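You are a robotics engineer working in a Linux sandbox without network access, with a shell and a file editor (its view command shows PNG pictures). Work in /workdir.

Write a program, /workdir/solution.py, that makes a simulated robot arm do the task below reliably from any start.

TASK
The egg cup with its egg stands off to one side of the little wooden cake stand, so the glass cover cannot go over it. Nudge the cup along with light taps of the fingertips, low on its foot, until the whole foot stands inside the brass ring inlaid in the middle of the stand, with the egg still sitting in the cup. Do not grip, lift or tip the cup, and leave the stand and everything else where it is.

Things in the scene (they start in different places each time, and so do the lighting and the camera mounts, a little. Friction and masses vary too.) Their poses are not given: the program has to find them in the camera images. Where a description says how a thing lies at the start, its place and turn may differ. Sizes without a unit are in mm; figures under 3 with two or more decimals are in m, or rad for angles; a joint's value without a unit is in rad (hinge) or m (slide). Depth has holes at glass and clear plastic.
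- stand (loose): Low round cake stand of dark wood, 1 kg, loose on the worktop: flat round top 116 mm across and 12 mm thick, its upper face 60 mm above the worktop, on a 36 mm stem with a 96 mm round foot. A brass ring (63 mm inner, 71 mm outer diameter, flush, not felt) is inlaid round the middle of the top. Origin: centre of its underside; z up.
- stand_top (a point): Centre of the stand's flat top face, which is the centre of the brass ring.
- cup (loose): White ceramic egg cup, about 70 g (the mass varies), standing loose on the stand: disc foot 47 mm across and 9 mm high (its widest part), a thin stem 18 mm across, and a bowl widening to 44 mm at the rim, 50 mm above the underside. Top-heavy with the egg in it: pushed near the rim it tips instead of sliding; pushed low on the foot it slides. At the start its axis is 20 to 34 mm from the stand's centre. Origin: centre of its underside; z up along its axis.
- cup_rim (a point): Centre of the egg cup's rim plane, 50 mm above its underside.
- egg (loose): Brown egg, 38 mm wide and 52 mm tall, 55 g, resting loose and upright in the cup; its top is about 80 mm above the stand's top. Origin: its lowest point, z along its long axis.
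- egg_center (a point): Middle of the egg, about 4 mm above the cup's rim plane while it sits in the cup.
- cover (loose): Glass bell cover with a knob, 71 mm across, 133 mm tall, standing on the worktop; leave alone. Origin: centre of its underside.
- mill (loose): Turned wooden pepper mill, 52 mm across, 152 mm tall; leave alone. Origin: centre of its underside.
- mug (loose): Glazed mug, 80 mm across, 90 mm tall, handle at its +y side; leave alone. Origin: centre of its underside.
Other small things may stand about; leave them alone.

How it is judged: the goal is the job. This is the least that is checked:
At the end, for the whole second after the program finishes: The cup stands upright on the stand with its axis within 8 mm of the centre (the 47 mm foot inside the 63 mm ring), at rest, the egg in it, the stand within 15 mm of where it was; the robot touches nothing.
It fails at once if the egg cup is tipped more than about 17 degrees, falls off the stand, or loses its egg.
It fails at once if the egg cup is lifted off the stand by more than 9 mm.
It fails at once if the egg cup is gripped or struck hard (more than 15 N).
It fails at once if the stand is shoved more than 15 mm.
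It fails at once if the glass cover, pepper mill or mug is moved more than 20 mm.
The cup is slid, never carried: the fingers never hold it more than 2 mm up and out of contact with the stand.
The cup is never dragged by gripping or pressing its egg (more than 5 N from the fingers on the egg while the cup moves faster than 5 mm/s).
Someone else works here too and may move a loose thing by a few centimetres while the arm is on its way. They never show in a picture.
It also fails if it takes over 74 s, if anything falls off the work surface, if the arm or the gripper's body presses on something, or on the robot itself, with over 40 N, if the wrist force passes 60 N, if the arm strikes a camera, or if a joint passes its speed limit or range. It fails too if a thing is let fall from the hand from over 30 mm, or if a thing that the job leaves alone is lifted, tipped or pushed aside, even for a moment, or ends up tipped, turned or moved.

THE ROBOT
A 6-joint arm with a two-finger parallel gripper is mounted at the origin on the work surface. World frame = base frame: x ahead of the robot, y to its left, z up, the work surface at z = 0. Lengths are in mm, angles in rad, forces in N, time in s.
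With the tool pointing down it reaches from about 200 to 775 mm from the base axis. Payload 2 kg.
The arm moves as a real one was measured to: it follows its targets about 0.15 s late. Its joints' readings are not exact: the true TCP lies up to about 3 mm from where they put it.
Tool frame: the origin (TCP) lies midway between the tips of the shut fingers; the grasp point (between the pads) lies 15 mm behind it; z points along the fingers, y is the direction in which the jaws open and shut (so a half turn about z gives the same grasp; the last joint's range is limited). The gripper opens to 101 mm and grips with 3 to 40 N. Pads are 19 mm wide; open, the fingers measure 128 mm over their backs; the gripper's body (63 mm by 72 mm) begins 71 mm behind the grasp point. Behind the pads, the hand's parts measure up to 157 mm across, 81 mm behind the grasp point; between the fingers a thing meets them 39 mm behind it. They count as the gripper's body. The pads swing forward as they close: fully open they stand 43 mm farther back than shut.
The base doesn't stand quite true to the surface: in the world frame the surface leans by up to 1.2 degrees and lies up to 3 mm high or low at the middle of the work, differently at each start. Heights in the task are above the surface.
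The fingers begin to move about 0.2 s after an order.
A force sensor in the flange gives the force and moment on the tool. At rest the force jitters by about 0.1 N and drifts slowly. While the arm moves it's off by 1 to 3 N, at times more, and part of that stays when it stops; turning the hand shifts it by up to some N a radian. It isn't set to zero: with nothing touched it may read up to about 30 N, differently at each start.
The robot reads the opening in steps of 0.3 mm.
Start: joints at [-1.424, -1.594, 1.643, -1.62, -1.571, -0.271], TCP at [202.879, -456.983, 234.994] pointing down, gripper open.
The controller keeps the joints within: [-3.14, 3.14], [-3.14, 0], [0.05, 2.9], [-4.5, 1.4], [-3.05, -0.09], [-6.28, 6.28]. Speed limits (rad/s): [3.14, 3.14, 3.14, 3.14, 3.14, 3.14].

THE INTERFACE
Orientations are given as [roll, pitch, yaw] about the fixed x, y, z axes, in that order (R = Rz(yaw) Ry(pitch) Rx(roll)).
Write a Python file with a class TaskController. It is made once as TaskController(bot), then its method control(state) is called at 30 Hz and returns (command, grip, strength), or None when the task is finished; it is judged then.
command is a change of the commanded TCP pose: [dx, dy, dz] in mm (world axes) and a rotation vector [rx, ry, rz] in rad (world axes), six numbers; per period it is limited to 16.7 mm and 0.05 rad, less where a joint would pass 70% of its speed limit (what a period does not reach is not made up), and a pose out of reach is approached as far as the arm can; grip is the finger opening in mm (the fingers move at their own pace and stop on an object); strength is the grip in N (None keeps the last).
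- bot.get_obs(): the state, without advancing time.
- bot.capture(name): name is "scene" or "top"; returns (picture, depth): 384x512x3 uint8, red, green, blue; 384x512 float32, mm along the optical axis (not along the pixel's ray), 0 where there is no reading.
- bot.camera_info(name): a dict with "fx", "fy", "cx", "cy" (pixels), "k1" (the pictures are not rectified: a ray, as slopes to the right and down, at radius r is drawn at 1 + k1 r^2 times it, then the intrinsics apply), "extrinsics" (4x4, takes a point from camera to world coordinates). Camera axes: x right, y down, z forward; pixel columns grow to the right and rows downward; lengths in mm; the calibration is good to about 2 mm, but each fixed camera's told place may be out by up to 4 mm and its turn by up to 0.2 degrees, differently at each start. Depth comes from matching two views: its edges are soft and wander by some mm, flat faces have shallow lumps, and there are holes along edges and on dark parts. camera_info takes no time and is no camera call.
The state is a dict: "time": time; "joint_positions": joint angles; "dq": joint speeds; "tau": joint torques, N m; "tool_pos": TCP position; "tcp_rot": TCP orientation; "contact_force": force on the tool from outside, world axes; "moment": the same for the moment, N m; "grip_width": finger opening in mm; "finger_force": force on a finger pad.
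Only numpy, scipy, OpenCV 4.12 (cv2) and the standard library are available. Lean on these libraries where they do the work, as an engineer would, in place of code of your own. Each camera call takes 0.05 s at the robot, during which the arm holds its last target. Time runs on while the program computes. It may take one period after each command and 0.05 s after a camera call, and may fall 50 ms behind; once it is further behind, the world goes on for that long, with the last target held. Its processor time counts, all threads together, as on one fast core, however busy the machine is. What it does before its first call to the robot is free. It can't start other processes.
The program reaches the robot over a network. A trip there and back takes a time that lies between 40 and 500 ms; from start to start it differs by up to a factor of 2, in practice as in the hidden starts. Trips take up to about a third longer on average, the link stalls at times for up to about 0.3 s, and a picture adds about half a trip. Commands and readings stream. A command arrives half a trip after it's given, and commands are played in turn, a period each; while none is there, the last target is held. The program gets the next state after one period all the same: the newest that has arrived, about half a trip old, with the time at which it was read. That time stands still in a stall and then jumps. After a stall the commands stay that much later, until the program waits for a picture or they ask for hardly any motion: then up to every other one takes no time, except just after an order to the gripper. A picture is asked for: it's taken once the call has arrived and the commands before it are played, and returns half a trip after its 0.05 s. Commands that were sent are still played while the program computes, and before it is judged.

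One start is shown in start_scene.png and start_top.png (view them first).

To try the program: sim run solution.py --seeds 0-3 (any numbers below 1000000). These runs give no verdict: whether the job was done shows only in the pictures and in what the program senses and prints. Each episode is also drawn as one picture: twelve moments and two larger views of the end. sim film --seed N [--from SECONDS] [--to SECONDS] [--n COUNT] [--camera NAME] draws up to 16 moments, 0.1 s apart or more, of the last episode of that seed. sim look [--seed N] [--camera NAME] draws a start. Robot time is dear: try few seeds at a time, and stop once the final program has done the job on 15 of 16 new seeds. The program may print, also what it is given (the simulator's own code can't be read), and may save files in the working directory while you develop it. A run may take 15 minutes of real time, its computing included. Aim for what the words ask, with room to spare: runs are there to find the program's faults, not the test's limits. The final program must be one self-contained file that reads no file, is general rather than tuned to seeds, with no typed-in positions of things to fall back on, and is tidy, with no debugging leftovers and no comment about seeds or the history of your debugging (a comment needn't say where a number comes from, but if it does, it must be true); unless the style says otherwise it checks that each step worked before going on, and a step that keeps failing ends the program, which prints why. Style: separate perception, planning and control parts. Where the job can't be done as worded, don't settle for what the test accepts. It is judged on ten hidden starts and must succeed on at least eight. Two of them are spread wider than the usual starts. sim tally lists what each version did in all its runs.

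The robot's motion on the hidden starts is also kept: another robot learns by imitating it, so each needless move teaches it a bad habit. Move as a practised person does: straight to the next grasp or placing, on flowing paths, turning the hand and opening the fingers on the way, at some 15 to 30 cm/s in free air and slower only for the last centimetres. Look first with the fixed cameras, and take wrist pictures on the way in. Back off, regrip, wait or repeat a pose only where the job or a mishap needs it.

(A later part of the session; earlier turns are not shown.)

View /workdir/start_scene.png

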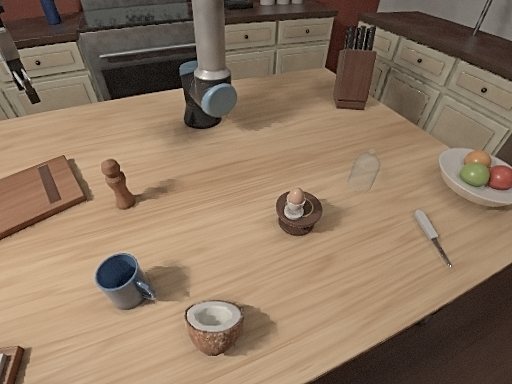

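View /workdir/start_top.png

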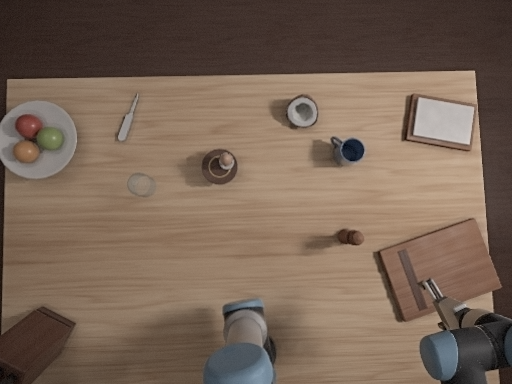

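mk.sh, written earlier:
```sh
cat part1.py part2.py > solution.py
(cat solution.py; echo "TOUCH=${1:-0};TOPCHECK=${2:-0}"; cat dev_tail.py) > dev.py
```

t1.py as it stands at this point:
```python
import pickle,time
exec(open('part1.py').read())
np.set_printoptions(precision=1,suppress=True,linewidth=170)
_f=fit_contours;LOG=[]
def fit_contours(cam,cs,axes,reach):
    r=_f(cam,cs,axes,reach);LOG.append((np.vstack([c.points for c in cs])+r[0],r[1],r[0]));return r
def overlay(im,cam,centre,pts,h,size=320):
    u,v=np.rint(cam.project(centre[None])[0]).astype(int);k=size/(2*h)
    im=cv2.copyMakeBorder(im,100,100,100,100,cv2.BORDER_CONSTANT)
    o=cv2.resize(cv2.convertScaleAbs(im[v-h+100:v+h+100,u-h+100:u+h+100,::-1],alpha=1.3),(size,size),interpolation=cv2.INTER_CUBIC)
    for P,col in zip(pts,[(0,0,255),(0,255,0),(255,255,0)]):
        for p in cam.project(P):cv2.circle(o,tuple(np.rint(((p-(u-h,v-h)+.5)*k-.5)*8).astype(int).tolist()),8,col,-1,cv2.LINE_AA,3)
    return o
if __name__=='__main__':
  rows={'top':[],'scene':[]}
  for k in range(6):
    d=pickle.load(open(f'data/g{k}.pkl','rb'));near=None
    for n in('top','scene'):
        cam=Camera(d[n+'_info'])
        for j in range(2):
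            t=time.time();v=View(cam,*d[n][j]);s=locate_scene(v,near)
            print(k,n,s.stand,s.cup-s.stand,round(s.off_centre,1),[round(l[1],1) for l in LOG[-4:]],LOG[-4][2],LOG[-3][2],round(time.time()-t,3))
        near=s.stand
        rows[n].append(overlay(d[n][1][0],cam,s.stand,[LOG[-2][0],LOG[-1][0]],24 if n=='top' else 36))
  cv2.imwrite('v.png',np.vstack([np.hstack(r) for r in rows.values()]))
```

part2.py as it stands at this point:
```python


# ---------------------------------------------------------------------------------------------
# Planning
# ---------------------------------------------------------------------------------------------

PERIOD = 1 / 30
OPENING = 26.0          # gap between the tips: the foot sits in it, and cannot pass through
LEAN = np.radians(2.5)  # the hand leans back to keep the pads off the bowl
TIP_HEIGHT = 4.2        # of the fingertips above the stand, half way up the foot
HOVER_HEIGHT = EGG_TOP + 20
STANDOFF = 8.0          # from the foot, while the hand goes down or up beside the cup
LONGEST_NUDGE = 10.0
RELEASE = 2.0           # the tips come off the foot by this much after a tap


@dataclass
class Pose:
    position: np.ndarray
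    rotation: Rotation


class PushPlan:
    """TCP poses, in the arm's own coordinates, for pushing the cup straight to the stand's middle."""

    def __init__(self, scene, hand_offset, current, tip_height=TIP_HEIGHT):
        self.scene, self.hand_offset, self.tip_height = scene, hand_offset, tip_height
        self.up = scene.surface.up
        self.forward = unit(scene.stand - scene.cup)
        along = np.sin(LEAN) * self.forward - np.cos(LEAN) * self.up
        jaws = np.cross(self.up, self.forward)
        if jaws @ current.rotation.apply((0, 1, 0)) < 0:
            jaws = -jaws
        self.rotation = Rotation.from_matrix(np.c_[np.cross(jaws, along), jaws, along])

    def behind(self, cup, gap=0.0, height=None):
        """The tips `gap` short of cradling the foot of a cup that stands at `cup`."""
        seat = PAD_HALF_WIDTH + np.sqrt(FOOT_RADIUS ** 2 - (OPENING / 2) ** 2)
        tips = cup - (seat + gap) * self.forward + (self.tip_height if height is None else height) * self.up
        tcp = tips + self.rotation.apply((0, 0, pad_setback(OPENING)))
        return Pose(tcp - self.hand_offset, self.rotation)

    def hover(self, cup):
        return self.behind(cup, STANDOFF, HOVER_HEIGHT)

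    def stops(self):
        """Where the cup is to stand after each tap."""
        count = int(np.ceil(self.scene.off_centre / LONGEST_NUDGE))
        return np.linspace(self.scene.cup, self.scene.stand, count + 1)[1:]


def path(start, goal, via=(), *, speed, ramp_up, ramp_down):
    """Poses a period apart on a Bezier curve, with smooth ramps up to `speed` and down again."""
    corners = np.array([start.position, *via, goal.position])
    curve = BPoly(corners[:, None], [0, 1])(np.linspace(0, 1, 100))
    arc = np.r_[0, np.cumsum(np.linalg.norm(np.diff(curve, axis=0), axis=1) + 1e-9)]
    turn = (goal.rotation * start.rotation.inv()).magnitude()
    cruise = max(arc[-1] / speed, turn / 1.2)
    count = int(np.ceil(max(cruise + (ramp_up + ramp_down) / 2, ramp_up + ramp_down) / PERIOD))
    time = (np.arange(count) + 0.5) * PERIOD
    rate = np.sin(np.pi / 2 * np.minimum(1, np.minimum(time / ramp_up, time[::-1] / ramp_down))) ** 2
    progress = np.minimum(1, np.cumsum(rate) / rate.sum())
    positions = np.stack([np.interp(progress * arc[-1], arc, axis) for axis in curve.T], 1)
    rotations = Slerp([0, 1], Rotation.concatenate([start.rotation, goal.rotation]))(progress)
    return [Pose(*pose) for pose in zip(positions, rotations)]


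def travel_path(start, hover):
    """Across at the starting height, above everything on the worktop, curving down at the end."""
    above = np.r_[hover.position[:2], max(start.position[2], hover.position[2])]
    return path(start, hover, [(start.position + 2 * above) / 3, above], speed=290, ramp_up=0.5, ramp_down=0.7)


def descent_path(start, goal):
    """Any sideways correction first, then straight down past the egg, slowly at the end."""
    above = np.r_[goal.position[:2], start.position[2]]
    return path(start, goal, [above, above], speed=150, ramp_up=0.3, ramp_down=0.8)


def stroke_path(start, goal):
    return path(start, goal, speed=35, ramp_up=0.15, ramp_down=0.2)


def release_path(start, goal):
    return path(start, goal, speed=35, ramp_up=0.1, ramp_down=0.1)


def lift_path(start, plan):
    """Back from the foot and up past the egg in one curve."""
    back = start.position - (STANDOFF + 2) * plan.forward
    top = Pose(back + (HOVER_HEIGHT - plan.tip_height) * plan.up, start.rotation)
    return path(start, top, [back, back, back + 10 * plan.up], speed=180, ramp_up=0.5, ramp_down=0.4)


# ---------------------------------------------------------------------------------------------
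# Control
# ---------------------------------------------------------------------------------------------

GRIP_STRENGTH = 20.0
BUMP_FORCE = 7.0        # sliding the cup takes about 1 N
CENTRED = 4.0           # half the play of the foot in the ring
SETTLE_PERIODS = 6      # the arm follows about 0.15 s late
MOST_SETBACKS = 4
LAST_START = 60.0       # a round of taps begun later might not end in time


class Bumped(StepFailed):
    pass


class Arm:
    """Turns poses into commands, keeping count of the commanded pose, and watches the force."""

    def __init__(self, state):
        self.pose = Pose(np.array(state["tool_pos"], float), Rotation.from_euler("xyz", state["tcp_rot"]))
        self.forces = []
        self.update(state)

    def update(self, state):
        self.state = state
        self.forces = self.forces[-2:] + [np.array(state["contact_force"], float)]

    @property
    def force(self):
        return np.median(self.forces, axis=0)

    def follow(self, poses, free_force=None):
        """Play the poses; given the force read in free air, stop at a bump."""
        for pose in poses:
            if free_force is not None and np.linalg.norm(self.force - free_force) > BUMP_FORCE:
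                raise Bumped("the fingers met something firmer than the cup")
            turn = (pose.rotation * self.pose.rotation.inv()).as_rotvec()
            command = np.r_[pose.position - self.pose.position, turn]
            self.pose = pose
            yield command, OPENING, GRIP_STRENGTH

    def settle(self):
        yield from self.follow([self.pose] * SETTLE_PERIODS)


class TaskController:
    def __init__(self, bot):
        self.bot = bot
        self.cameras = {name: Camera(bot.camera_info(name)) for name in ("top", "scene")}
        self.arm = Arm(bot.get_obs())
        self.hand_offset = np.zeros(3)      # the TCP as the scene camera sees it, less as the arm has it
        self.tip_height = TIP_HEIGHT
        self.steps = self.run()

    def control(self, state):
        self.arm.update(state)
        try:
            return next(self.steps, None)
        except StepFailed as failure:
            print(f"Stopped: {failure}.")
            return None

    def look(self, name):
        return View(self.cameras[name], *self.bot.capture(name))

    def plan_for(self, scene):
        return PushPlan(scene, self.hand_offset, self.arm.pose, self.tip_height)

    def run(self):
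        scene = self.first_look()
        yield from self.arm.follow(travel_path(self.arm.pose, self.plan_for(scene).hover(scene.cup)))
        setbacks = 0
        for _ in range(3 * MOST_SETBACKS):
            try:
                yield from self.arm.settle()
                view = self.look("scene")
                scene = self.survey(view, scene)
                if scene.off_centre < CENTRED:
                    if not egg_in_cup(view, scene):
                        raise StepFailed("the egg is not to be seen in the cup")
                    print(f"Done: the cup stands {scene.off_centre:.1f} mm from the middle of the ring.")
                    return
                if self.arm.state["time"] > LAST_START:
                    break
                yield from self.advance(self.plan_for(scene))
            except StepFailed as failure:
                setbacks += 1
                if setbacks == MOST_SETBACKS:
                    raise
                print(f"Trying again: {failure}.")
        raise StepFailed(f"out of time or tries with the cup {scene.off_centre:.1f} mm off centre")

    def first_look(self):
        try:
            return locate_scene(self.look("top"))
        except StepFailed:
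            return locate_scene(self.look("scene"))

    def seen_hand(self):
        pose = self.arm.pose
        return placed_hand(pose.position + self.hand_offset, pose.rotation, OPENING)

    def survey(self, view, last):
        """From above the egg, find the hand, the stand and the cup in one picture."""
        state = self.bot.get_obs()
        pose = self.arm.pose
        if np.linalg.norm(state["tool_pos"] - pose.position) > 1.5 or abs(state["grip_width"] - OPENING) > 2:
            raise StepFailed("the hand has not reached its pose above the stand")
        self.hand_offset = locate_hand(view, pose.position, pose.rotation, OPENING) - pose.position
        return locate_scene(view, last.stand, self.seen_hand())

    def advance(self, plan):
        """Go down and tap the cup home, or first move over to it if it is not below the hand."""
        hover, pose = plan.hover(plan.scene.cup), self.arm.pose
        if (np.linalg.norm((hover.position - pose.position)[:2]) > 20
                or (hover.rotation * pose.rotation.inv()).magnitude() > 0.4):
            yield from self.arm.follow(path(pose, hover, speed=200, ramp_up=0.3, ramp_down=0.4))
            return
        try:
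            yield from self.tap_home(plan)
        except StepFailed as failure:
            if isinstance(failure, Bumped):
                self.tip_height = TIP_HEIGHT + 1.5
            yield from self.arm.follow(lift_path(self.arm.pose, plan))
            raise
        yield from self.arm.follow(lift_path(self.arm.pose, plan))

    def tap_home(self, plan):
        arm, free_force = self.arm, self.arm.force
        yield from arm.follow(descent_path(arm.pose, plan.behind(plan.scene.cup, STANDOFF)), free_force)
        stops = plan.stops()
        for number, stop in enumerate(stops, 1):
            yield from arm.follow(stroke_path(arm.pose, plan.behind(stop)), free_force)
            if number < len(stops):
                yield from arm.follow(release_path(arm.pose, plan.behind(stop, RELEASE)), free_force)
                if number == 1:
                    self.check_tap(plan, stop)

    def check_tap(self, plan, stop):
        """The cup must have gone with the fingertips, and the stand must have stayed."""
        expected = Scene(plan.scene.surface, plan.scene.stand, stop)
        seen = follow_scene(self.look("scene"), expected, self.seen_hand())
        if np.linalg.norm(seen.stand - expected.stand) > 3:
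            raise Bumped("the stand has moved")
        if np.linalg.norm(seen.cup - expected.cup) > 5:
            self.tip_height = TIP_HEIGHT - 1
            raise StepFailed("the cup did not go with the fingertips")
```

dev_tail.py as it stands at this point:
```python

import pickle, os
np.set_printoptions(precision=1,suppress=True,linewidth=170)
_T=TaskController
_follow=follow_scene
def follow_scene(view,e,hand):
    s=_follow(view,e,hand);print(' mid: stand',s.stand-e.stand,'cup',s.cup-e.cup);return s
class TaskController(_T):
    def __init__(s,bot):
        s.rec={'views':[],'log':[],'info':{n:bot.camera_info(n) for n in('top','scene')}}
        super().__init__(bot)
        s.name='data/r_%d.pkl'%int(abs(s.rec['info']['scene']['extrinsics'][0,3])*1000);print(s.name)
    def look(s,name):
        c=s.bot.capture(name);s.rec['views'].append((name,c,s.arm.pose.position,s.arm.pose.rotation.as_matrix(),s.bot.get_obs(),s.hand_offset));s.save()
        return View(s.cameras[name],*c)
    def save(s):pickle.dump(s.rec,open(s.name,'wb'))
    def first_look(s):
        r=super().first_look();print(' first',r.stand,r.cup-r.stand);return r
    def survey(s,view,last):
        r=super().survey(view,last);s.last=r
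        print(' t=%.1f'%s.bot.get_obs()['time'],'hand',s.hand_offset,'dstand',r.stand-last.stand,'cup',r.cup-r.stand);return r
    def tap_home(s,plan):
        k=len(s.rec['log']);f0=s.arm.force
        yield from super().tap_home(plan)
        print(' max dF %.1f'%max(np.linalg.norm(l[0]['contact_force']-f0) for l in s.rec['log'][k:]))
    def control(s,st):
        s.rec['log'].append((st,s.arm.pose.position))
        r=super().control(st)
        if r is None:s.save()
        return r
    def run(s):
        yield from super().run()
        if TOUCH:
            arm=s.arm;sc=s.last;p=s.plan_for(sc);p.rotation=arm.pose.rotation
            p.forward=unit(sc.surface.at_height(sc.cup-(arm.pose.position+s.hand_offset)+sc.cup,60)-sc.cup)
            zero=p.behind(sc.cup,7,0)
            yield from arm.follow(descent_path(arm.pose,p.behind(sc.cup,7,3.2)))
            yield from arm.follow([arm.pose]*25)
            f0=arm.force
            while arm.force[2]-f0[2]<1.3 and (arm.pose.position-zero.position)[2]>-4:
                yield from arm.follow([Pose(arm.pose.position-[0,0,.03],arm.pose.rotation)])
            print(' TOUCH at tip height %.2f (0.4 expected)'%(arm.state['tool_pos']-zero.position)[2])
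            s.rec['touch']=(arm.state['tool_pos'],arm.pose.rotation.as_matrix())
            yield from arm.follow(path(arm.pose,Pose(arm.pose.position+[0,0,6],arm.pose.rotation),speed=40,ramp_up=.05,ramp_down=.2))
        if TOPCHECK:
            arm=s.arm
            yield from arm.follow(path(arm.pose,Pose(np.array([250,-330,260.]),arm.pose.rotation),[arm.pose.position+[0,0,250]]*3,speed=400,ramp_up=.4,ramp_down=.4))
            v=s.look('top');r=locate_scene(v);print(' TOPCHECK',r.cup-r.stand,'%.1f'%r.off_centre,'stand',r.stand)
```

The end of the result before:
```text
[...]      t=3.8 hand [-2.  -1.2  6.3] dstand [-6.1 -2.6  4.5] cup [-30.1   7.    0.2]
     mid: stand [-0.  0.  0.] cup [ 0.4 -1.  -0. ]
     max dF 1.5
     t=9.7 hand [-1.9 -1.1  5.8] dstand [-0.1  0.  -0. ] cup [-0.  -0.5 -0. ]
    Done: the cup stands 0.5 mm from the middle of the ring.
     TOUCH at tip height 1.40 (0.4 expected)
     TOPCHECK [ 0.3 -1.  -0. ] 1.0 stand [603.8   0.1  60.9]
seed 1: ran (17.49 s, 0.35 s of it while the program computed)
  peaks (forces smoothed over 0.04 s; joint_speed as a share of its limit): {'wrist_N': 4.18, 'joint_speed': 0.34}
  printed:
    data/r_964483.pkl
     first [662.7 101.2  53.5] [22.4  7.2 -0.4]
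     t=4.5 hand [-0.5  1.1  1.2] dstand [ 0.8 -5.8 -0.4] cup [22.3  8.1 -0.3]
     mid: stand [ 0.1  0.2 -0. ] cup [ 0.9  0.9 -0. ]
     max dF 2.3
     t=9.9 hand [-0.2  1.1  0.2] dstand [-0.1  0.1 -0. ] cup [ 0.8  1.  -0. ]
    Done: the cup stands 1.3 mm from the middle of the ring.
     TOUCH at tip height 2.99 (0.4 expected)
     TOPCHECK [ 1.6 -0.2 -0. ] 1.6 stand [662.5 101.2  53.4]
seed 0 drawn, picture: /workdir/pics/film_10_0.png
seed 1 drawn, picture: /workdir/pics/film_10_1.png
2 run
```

```bash
cd /workdir; cat > t4.py <<'E'
import sys,glob,os
exec(open('t1.py').read().split("if __name__")[0].replace("open('part1.py')","open('solution.py')"))
rows=[]
for f in sys.argv[1:]:
    r=pickle.load(open(f,'rb'));cam=Camera(r['info']['scene']);row=[];last=None
    for name,c,p,R,o,off in r['views']:
        if name!='scene':continue
        v=View(cam,*c);R=Rotation.from_matrix(R)
        if p[2]>120:
            h=locate_hand(v,p,R,26);H=LOG[-1];last=locate_scene(v,p,placed_hand(h,R,26))
            print(f,h-p,round(H[1],1),round(LOG[-2][1],1),round(LOG[-1][1],1),o['tool_pos']-p,o['grip_width'])
            row.append(overlay(c[0],cam,p+[0,0,30],[H[0],LOG[-1][0],LOG[-2][0]],80,600))
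        else:
            pl=PushPlan(last,off,Pose(p,R));e=Scene(last.surface,last.stand,pl.stops()[0])
            s=follow_scene(v,e,placed_hand(p+off,R,26));print('  mid',s.cup-e.cup,LOG[-1][1],LOG[-2][1])
            row.append(overlay(c[0],cam,p+[0,0,30],[outline(cam,placed_hand(p+off,R,26))[0],LOG[-2][0],LOG[-1][0]],45,600))
    rows.append(np.hstack((row+row+row)[:3]))
cv2.imwrite('v.png',np.vstack(rows[:3]))
E
python3 t4.py data/r_954108.pkl data/r_964483.pkl
```

View /workdir/v.png

View /workdir/pics/film_10_1.png

```text
data/r_954108.pkl [-2.  -1.2  6.3] 20.6 29.2 81.8 [-0.  0.  0.] 26.124000000000002
  mid [ 0.5 -1.  -0. ] 20.681458308299252 75.41556750206831
data/r_954108.pkl [-1.9 -1.1  5.8] 21.5 28.1 82.4 [ 0. -0.  0.] 26.124000000000002
data/r_964483.pkl [-0.5  1.1  1.2] 13.9 33.9 71.9 [-0. -0.  0.] 26.124000000000002
  mid [ 0.9  0.9 -0. ] 28.72773669348412 59.15229439680226
data/r_964483.pkl [-0.2  1.1  0.2] 12.9 41.8 87.3 [ 0.  -0.  -0.1] 26.124000000000002
```

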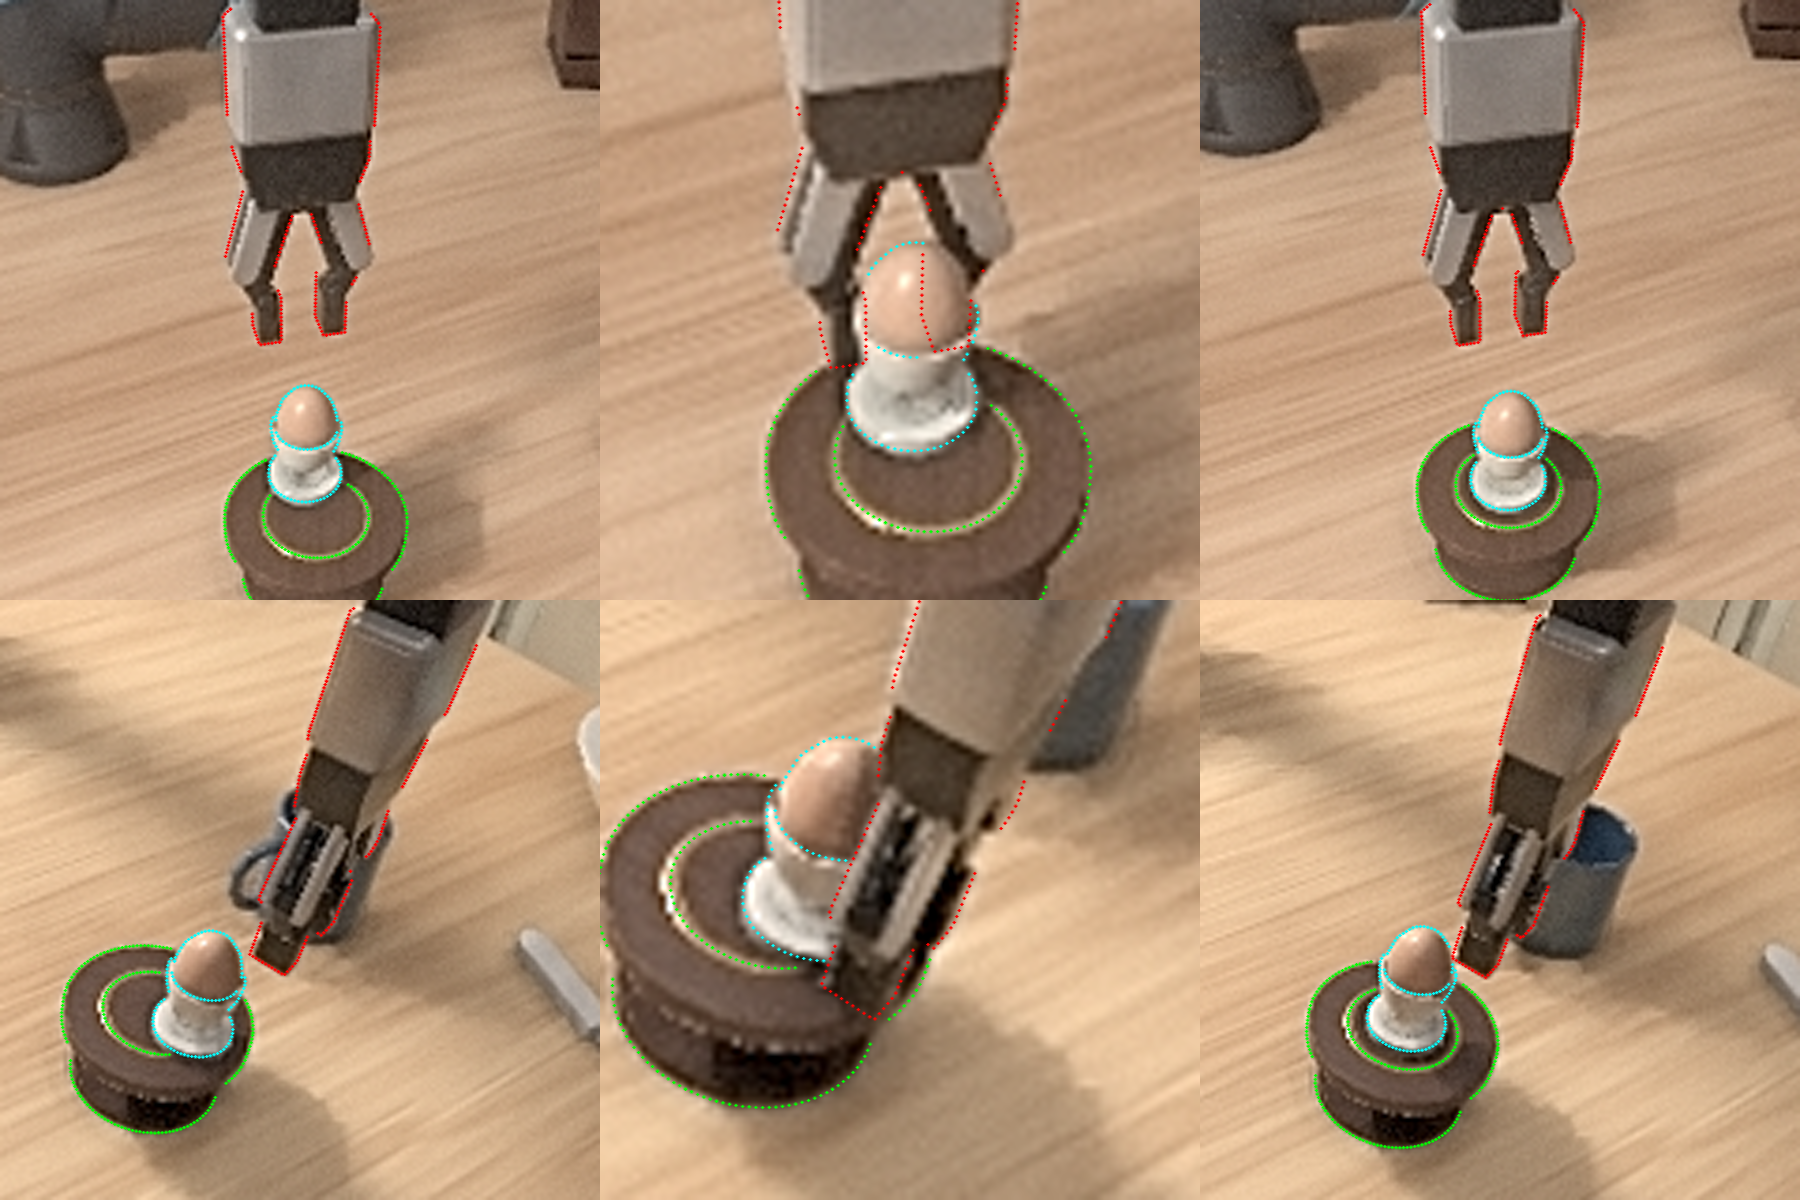

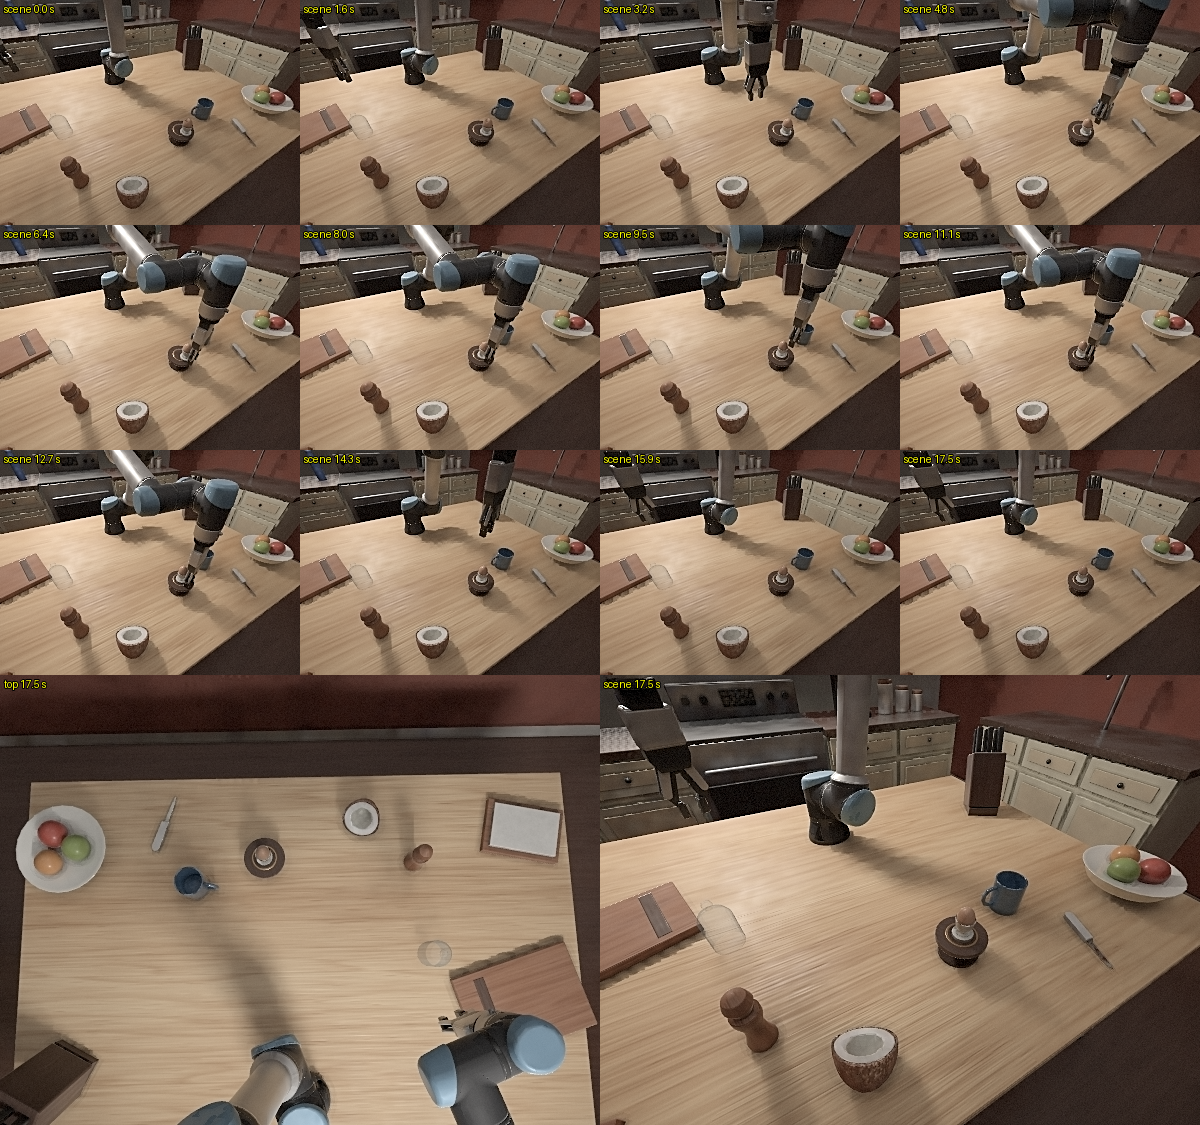

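```bash
cd /workdir; sed -i 's/^TIP_HEIGHT = 4.2/TIP_HEIGHT = 5.5/' part2.py; sed -i 's/sc.cup,7,3.2/sc.cup,7,4.5/' dev_tail.py; sh mk.sh 1 0; sim run dev.py --seeds 2-7 | grep -v drawn
```

```text
seed 2: ran (16.67 s, 0.22 s of it while the program computed)
  peaks (forces smoothed over 0.04 s; joint_speed as a share of its limit): {'wrist_N': 5.71, 'joint_speed': 0.2}
  printed:
    data/r_971918.pkl
     first [ 436.4 -111.7   59.4] [27.1 -5.1  0.1]
     t=3.2 hand [-1.6  1.4 -0.4] dstand [-7.5  1.  -5. ] cup [26.9 -4.9  0. ]
     mid: stand [-0.3  0.  -0. ] cup [0. 0. 0.]
     max dF 2.1
     t=8.5 hand [-1.5  1.5 -0.6] dstand [ 0.2 -0.1  0.1] cup [ 0.2 -1.5 -0. ]
    Done: the cup stands 1.5 mm from the middle of the ring.
     TOUCH at tip height 1.02 (0.4 expected)
seed 3: ran (17.99 s, 0.28 s of it while the program computed)
  peaks (forces smoothed over 0.04 s; joint_speed as a share of its limit): {'wrist_N': 6.14, 'joint_speed': 0.37}
  printed:
    data/r_961437.pkl
     first [558.5 -85.   55.4] [-11.7 -19.3  -0.3]
     t=3.5 hand [-1.3  2.   1.2] dstand [-2.3  2.6  0.5] cup [-12.  -18.5  -0.3]
     mid: stand [-0.1 -0.2 -0. ] cup [ 0.5 -2.4  0. ]
     max dF 2.0
     t=8.9 hand [-1.5  2.   0.1] dstand [ 0.  -0.1  0.1] cup [ 1.2 -2.8  0. ]
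    Done: the cup stands 3.0 mm from the middle of the ring.
     TOUCH at tip height 0.42 (0.4 expected)
seed 4: ran (16.58 s, 0.22 s of it while the program computed)
  peaks (forces smoothed over 0.04 s; joint_speed as a share of its limit): {'wrist_N': 4.81, 'joint_speed': 0.31}
  printed:
    data/r_976672.pkl
     first [526.3   7.7  60.5] [ -6.7 -27.8   0.2]
     t=3.5 hand [-1.7 -0.4  5.5] dstand [0.1 0.5 4.4] cup [ -7.4 -27.    0.1]
     mid: stand [-0.2 -0.4  0. ] cup [ 0.5 -1.1 -0. ]
     max dF 2.0
     t=8.9 hand [-2.  -0.2  4.6] dstand [ 0.   0.  -0.1] cup [-0. -1.  0.]
    Done: the cup stands 1.0 mm from the middle of the ring.
     TOUCH at tip height 1.54 (0.4 expected)
seed 5: ran (18.58 s, 0.27 s of it while the program computed)
  peaks (forces smoothed over 0.04 s; joint_speed as a share of its limit): {'wrist_N': 6.79, 'joint_speed': 0.28}
  printed:
    data/r_959483.pkl
     first [464.8 111.1  61.5] [-5.4 20.   0.4]
     t=4.3 hand [ 1.2 -1.1  4.4] dstand [ 1.6 -2.3  0.9] cup [-6.  19.7  0.3]
     mid: stand [-0.   0.3  0. ] cup [-0.2  0.9  0. ]
     max dF 1.8
     t=9.8 hand [ 0.7 -0.7  3.3] dstand [-0.2 -0.1 -0.1] cup [ 2.3 -0.7 -0. ]
    Done: the cup stands 2.4 mm from the middle of the ring.
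     TOUCH at tip height 0.61 (0.4 expected)
seed 6: ran (17.73 s, 0.24 s of it while the program computed)
  peaks (forces smoothed over 0.04 s; joint_speed as a share of its limit): {'wrist_N': 4.8, 'joint_speed': 0.3}
  printed:
    data/r_962998.pkl
     first [538.4 -12.3  66.3] [ -5.9 -31.1   0.1]
     t=3.6 hand [ 1.2 -0.   4.3] dstand [ 3.6  1.4 -2.3] cup [ -5.4 -31.4  -0. ]
     mid: stand [-0.1 -0.1  0. ] cup [ 1.5 -1.4 -0. ]
     max dF 1.8
     t=9.6 hand [1.9 0.3 4.2] dstand [ 0.2  0.6 -0. ] cup [ 2.7 -2.6 -0. ]
    Done: the cup stands 3.8 mm from the middle of the ring.
     TOUCH at tip height 1.15 (0.4 expected)
seed 7: ran (16.47 s, 0.14 s of it while the program computed)
  peaks (forces smoothed over 0.04 s; joint_speed as a share of its limit): {'wrist_N': 5.16, 'joint_speed': 0.23}
  printed:
    data/r_943749.pkl
     first [564.4  76.7  58.7] [-24.8  -3.8  -0.3]
     t=3.7 hand [-0.5  0.7  4.2] dstand [0.  1.9 4.2] cup [-24.2  -4.2  -0.2]
     mid: stand [-0.1  0.  -0. ] cup [ 1.8 -1.8 -0. ]
     max dF 2.0
     t=8.9 hand [-0.2  0.9  3.2] dstand [0. 0. 0.] cup [ 0.3 -0.9 -0. ]
    Done: the cup stands 0.9 mm from the middle of the ring.
     TOUCH at tip height 1.57 (0.4 expected)
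6 run
```

```bash
cd /workdir; cat > t5.py <<'E'
import sys,glob,os
exec(open('t1.py').read().split("if __name__")[0].replace("open('part1.py')","open('solution.py')"))
np.set_printoptions(precision=2)
r=pickle.load(open('data/r_961437.pkl','rb'))
L=r['log'];z=np.array([l[1][2] for l in L]);k=np.where((abs(np.diff(z))<1e-9)&(z[1:]<100))[0][0]
for l in L[k-8:k+25]:print(round(l[0]['time'],2),(l[0]['tool_pos']-L[k][1]),round(l[1][2]-z[k],2))
# apparent stand radius for different gammas
for g in(1,1.5,2.2):
  o=[]
  for k in range(6):
    d=pickle.load(open(f'data/g{k}.pkl','rb'));cam=Camera(d['top_info']);v=View(cam,*d['top'][0]);s=locate_scene(v)
    ch=cv2.GaussianBlur(((d['top'][0][0].astype('f4')/255)**g*255).mean(2),(0,0),.6)
    c=Contour(*outline(cam,s.surface.place([STAND_TOP],s.stand),s.surface.place([CUP_FOOT,EGG],s.cup),3),ch,'rise')
    off=np.arange(-8,9)*.25;R=c.response(cam,off).mean(0);i=R.argmax();o.append(off[i]+.25*.5*(R[i-1]-R[i+1])/(R[i-1]-2*R[i]+R[i+1]))
  print(g,np.array(o))
E
python3 t5.py; python3 t4.py data/r_961437.pkl data/r_962998.pkl data/r_971918.pkl
```

View /workdir/v.png

```text
9.83 [ 0.09 -0.07 45.21] 3.38
9.87 [ 0.09 -0.1  41.  ] 2.29
9.9 [ 0.08 -0.09 36.74] 1.46
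9.93 [ 0.06 -0.05 32.61] 0.85
9.97 [-0.03 -0.05 27.75] 0.44
10.01 [-0.03 -0.02 24.17] 0.18
10.04 [-0.   -0.04 20.9 ] 0.05
10.06 [-0.    0.01 19.32] 0.01
10.08 [-0.02 -0.01 17.03] 0.0
10.12 [-0.03 -0.02 14.23] 0.0
10.15 [-0.07 -0.01 11.65] 0.0
10.18 [-0.06 -0.01 10.03] 0.0
10.18 [-0.06 -0.01 10.03] 0.0
10.21 [-0.09  0.04  8.02] 0.0
10.24 [-0.05  0.01  6.31] 0.0
10.28 [-0.07  0.04  4.81] 0.0
10.39 [-0.07  0.02  1.51] 0.0
10.4 [-0.12  0.02  1.33] 0.0
10.43 [-0.09  0.    0.88] 0.0
10.47 [-0.09  0.02  0.57] 0.0
10.5 [-0.08  0.03  0.36] 0.0
10.52 [-0.06 -0.01  0.31] 0.0
10.52 [-0.06 -0.01  0.31] 0.0
10.55 [-0.03  0.    0.21] 0.0
10.58 [-0.05  0.    0.11] 0.0
10.62 [-0.03 -0.01  0.09] 0.0
10.68 [-0.02 -0.03  0.03] 0.0
10.72 [-0.03  0.    0.01] 0.0
10.79 [-0.04 -0.02  0.02] 0.0
10.82 [-0.01 -0.    0.01] 0.0
10.86 [-0.03 -0.01  0.01] 0.0
10.89 [-0.02  0.01  0.03] 0.0
10.93 [-0.02 -0.04  0.02] 0.0
1 [-0.25 -0.26 -0.33 -0.2  -0.23 -0.35]
1.5 [-0.2  -0.2  -0.28 -0.15 -0.19 -0.27]
2.2 [-0.14 -0.11 -0.22 -0.07 -0.13 -0.18]
data/r_961437.pkl [-1.3  2.   1.2] 11.5 31.9 73.8 [-0.  0.  0.] 26.124000000000002
  mid [ 0.5 -2.4  0. ] 25.78351685533519 58.715223497378126
data/r_961437.pkl [-1.5  2.   0.1] 12.2 36.9 80.1 [-0. -0. -0.] 26.124000000000002
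data/r_962998.pkl [ 1.2 -0.   4.3] 10.3 33.5 59.1 [-0. -0.  0.] 26.124000000000002
  mid [ 1.5 -1.4 -0. ] 27.09490660285115 52.858996373428745
data/r_962998.pkl [1.9 0.3 4.2] 10.9 33.9 78.5 [ 0.1 -0.  -0. ] 26.124000000000002
data/r_971918.pkl [-1.6  1.4 -0.4] 18.5 29.1 48.4 [-0. -0.  0.] 26.124000000000002
  mid [0. 0. 0.] 0.19420911361473236 35.73262545601123
data/r_971918.pkl [-1.5  1.5 -0.6] 19.5 28.4 74.0 [ 0. -0. -0.] 26.124000000000002
```

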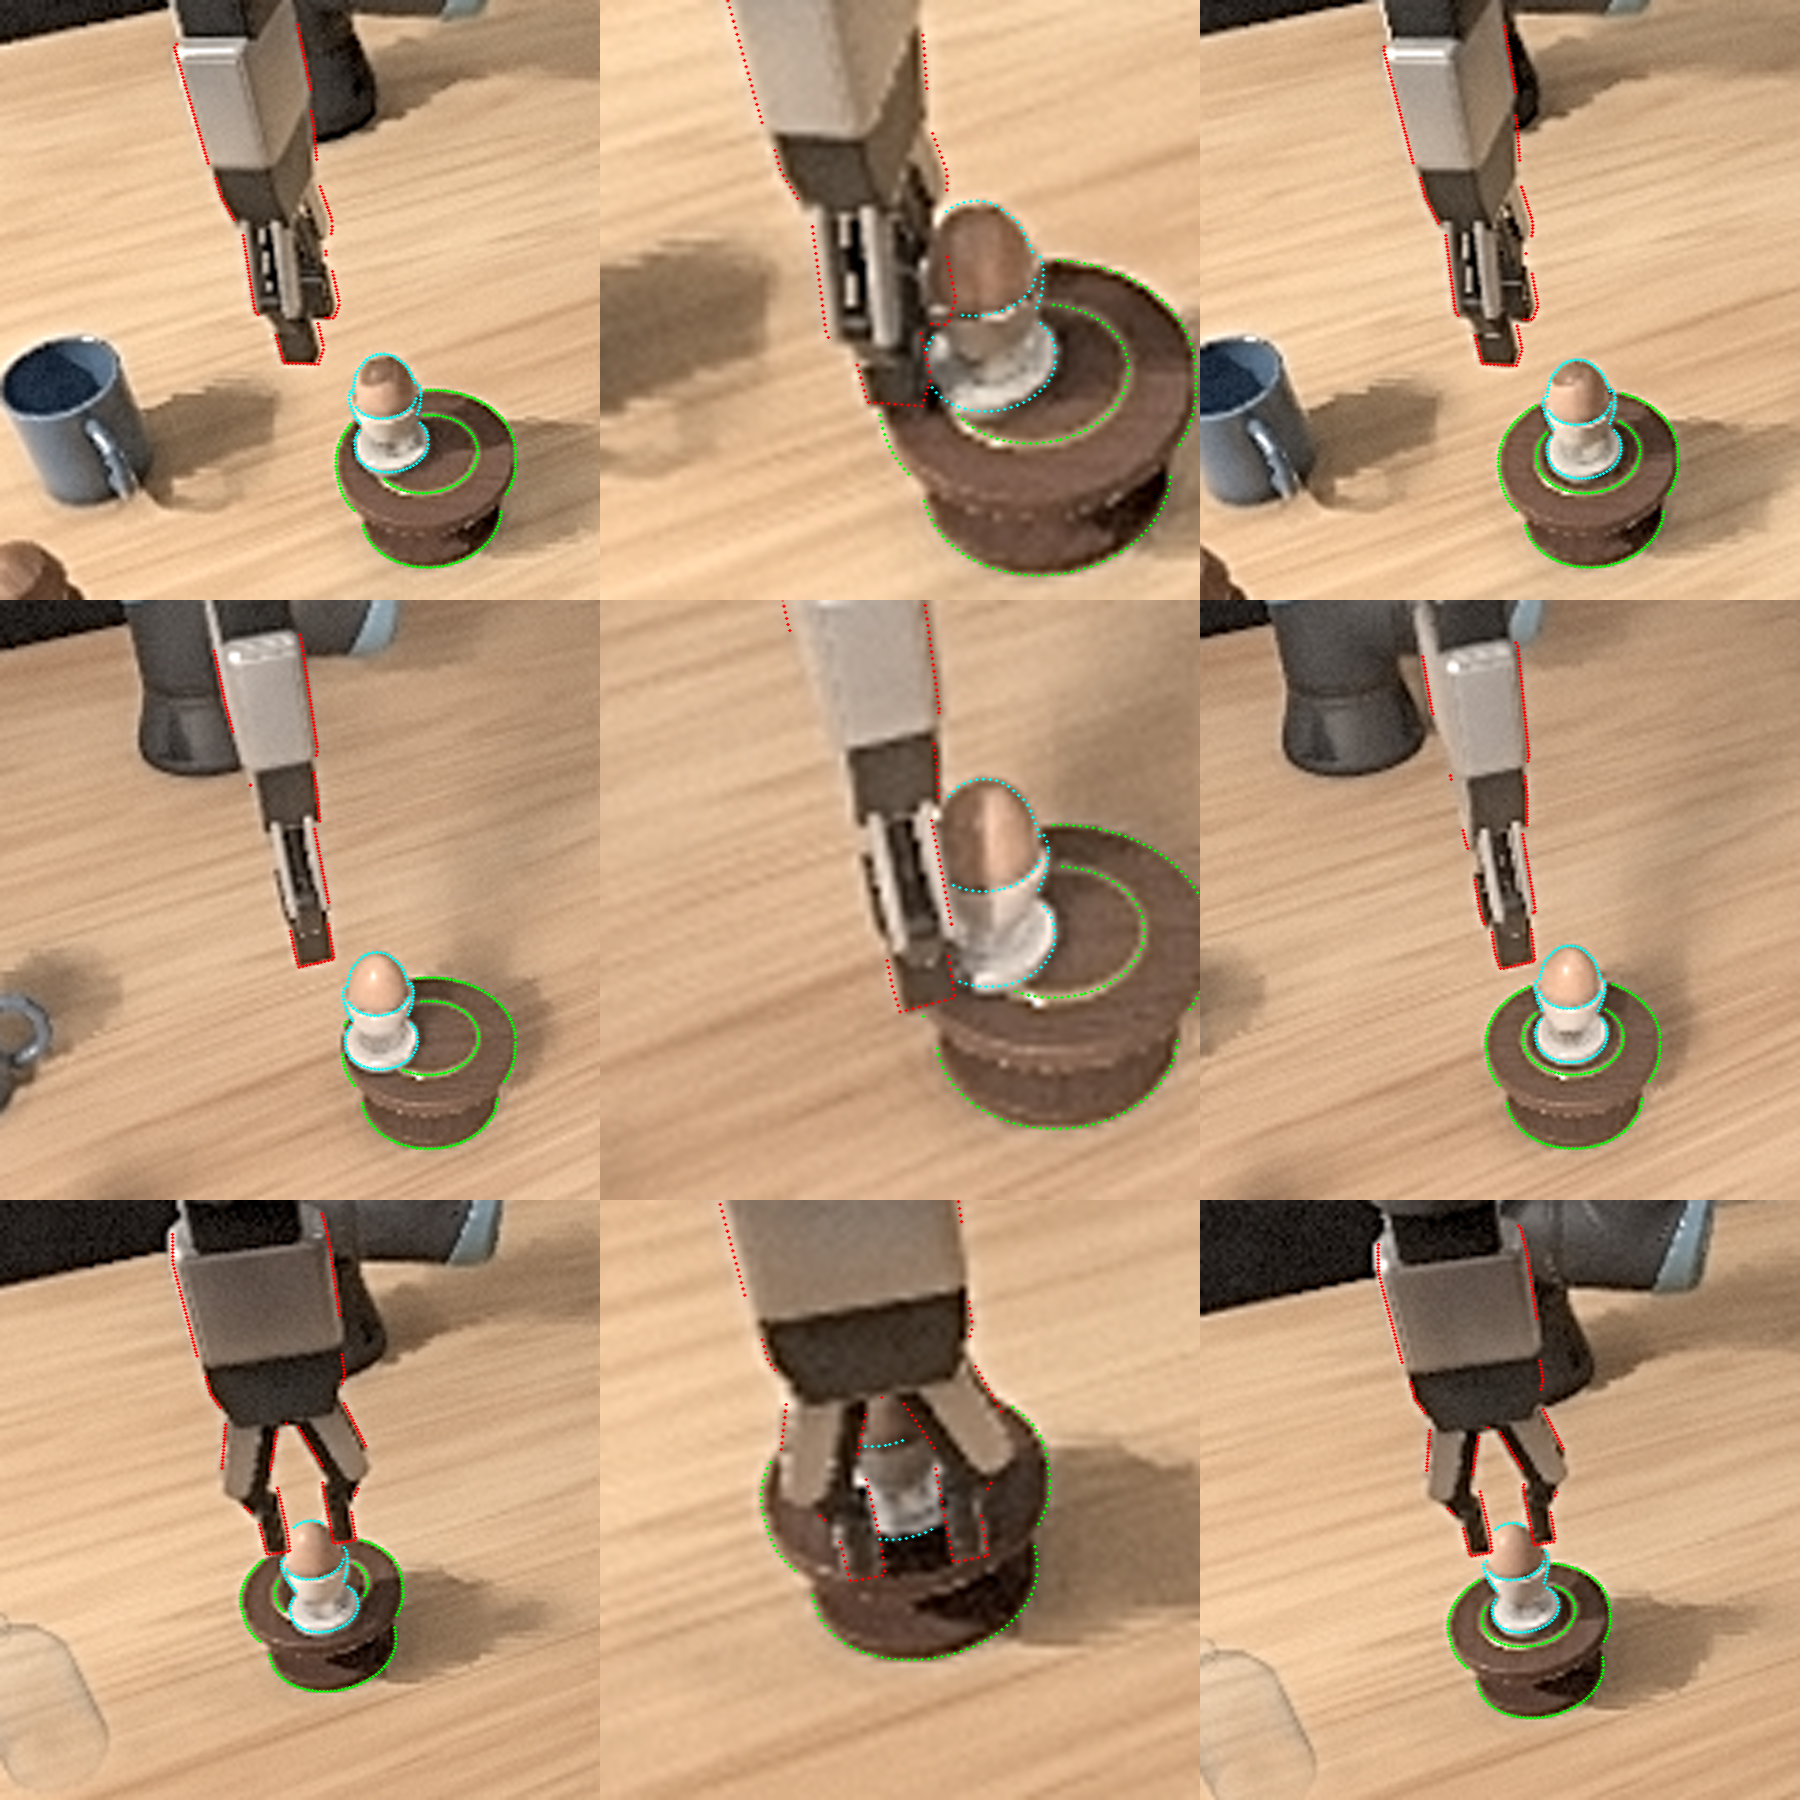

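```bash
cd /workdir; cat > t6.py <<'E'
import sys,glob,os
exec(open('t1.py').read().split("if __name__")[0].replace("open('part1.py')","open('solution.py')"))
np.set_printoptions(precision=1,linewidth=200)
def loc(view,position,rotation,mode,opening=26,sigz=None):
    camera = view.camera
    sight = unit(position + rotation.apply((0, 0, -100)) - camera.position)
    sideways = unit(np.cross(sight, (0, 0, 1)))
    across = np.c_[sideways, np.cross(sight, sideways)]
    wrist = turned((30, -196), (40, -240))
    normals = rotation.apply(HAND_FACE_NORMALS)
    for reach in (13, 2,2):
        H=placed_hand(position, rotation, opening);W=[rotation.apply(wrist) + position]
        cs=[]
        if 'o' in mode: cs.append(Contour(*outline(camera,H,W), view.colour, "any"))
        if 'm' in mode: cs.append(Contour(*outline(camera,H,W,-0.2), view.colour, "any"))
        if 's' in mode:
            p,n=outline(camera,[H[-1]]);k=camera.covers([H[-2]],camera.project(p),-1)
            cs.append(Contour(p[k],n[k],view.brightness,'fall'))
        if 'n' in mode:
            neck=rotation.apply(slab(16,(25,-194),(25,-215),(-25,-215),(-25,-194)))+position
            p,n=outline(camera,[neck]);k=camera.covers([H[-1]],camera.project(p),0.5)&(rotation.inv().apply(p-position)[:,2]>-195)
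            cs.append(Contour(p[k],n[k],view.brightness,'rise'))
        shift, support = fit_contours(camera, cs, across, reach)
        position = position + shift
        points = rotation.apply(HAND_FACE_POINTS) + position
        column, row = np.rint(camera.project(points)).astype(int).T
        facing = normals @ sight
        gap = ((view.points[row, column] - points) * normals).sum(1)
        usable = (facing < -0.3) & (view.depth[row, column] > 0) & (abs(gap) < 12)
        position = position + sight * least_squares(lambda s: facing[usable] * s - gap[usable], 0.0,loss="soft_l1", f_scale=1.5).x
    return position,support
modes=['o','m','ms','msn'];T=[]
for f in sorted(glob.glob('data/r_*.pkl'),key=os.path.getmtime):
    r=pickle.load(open(f,'rb'));cam=Camera(r['info']['scene'])
    if 'touch' not in r:continue
    first=None
    for name,c,p,R,o,off in r['views']:
        if name!='scene' or p[2]<120:continue
        v=View(cam,*c);R=Rotation.from_matrix(R);e=[];hs=[]
        s=locate_scene(v,p,placed_hand(locate_hand(v,p,R,26),R,26))
        for m in modes:
            h,sup=loc(v,p,R,m);tp,tR=r['touch'];hs.append(h-p)
            e.append(s.surface.height(tp+h-p-tR[:,2]*pad_setback(26))-60.41)
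        T.append(e)
        si=unit((p-cam.position)*[1,1,0]);M=np.array([si,np.cross([0,0,1],si)])
        if first is None:
            first=(s,hs,p,R);ex=''
        else:
            s0,h0,p0,R0=first;u=unit(s0.stand-s0.cup);U=np.array([u,np.cross([0,0,1],u)])
            used=[x[5] for x in r['views'] if x[0]=='scene'][1]
            res=s.cup-s.stand+used-h0[-1]
            ex=f'resid push {U@res} cam {M@res} view angle {np.degrees(np.arccos(u@si)):.0f}'
        print(f[7:13],np.array(e),round(sup),hs[-1],ex)
T=np.array(T);np.set_printoptions(precision=2);print(T[::2].mean(0),T[::2].std(0),T[1::2].mean(0),T[1::2].std(0))
E
python3 t6.py
```

```text
954108 [1.3 0.7 1.5 0.9] 95 [-1.9 -1.2  5.9] 
954108 [0.9 0.3 1.  0.5] 100 [-1.9 -1.2  5.3] resid push [ 0.1 -0.5] cam [-0.2  0.5] view angle 165
964483 [3.5 3.3 4.  4.4] 61 [-0.3  1.1  2.1] 
964483 [2.6 2.5 3.1 3.4] 64 [-0.   1.1  1.1] resid push [-0.9 -0.8] cam [ 0.4 -1.1] view angle 71
971918 [0.9 0.6 1.  0.5] 94 [-1.6  1.4 -0.9] 
971918 [ 0.7  0.7  0.4 -0.1] 91 [-1.5  1.5 -1.4] resid push [-0.4  1.4] cam [-0.4  1.4] view angle 1
976672 [2.  2.  2.7 3.3] 44 [-1.9 -0.2  6.9] 
976672 [1.2 1.2 2.1 2.9] 44 [-1.9 -0.2  6.4] resid push [-1.1 -0.5] cam [-0.6  1. ] view angle 87
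961437 [1.7 1.7 2.  2.7] 55 [-1.3  1.9  2.8] 
961437 [-0.2 -0.2  1.   1.3] 45 [-1.8  2.1  1.4] resid push [-1.6 -2.5] cam [-1.8  2.4] view angle 110
959483 [1.2 1.2 0.8 0.6] 63 [ 1.2 -1.2  3.8] 
959483 [ 0.2  0.1 -0.2 -0.3] 63 [ 0.8 -0.7  2.8] resid push [1.2 2. ] cam [-2.2 -0.9] view angle 143
962998 [0.9 1.  2.1 2.5] 50 [ 1.3 -0.   5.9] 
962998 [0.8 0.5 1.8 2.2] 48 [2.  0.1 5.7] resid push [-2.2 -3. ] cam [-3.3  1.6] view angle 79
943749 [2.3 2.3 2.1 1.7] 68 [-0.4  0.8  3.6] 
943749 [1.2 1.2 1.1 0.6] 68 [-0.1  1.   2.6] resid push [ 0.1 -0.9] cam [-0.7  0.6] view angle 135
[1.74 1.6  2.03 2.08] [0.82 0.85 0.95 1.3 ] [0.93 0.78 1.29 1.31] [0.78 0.77 0.96 1.31]
```

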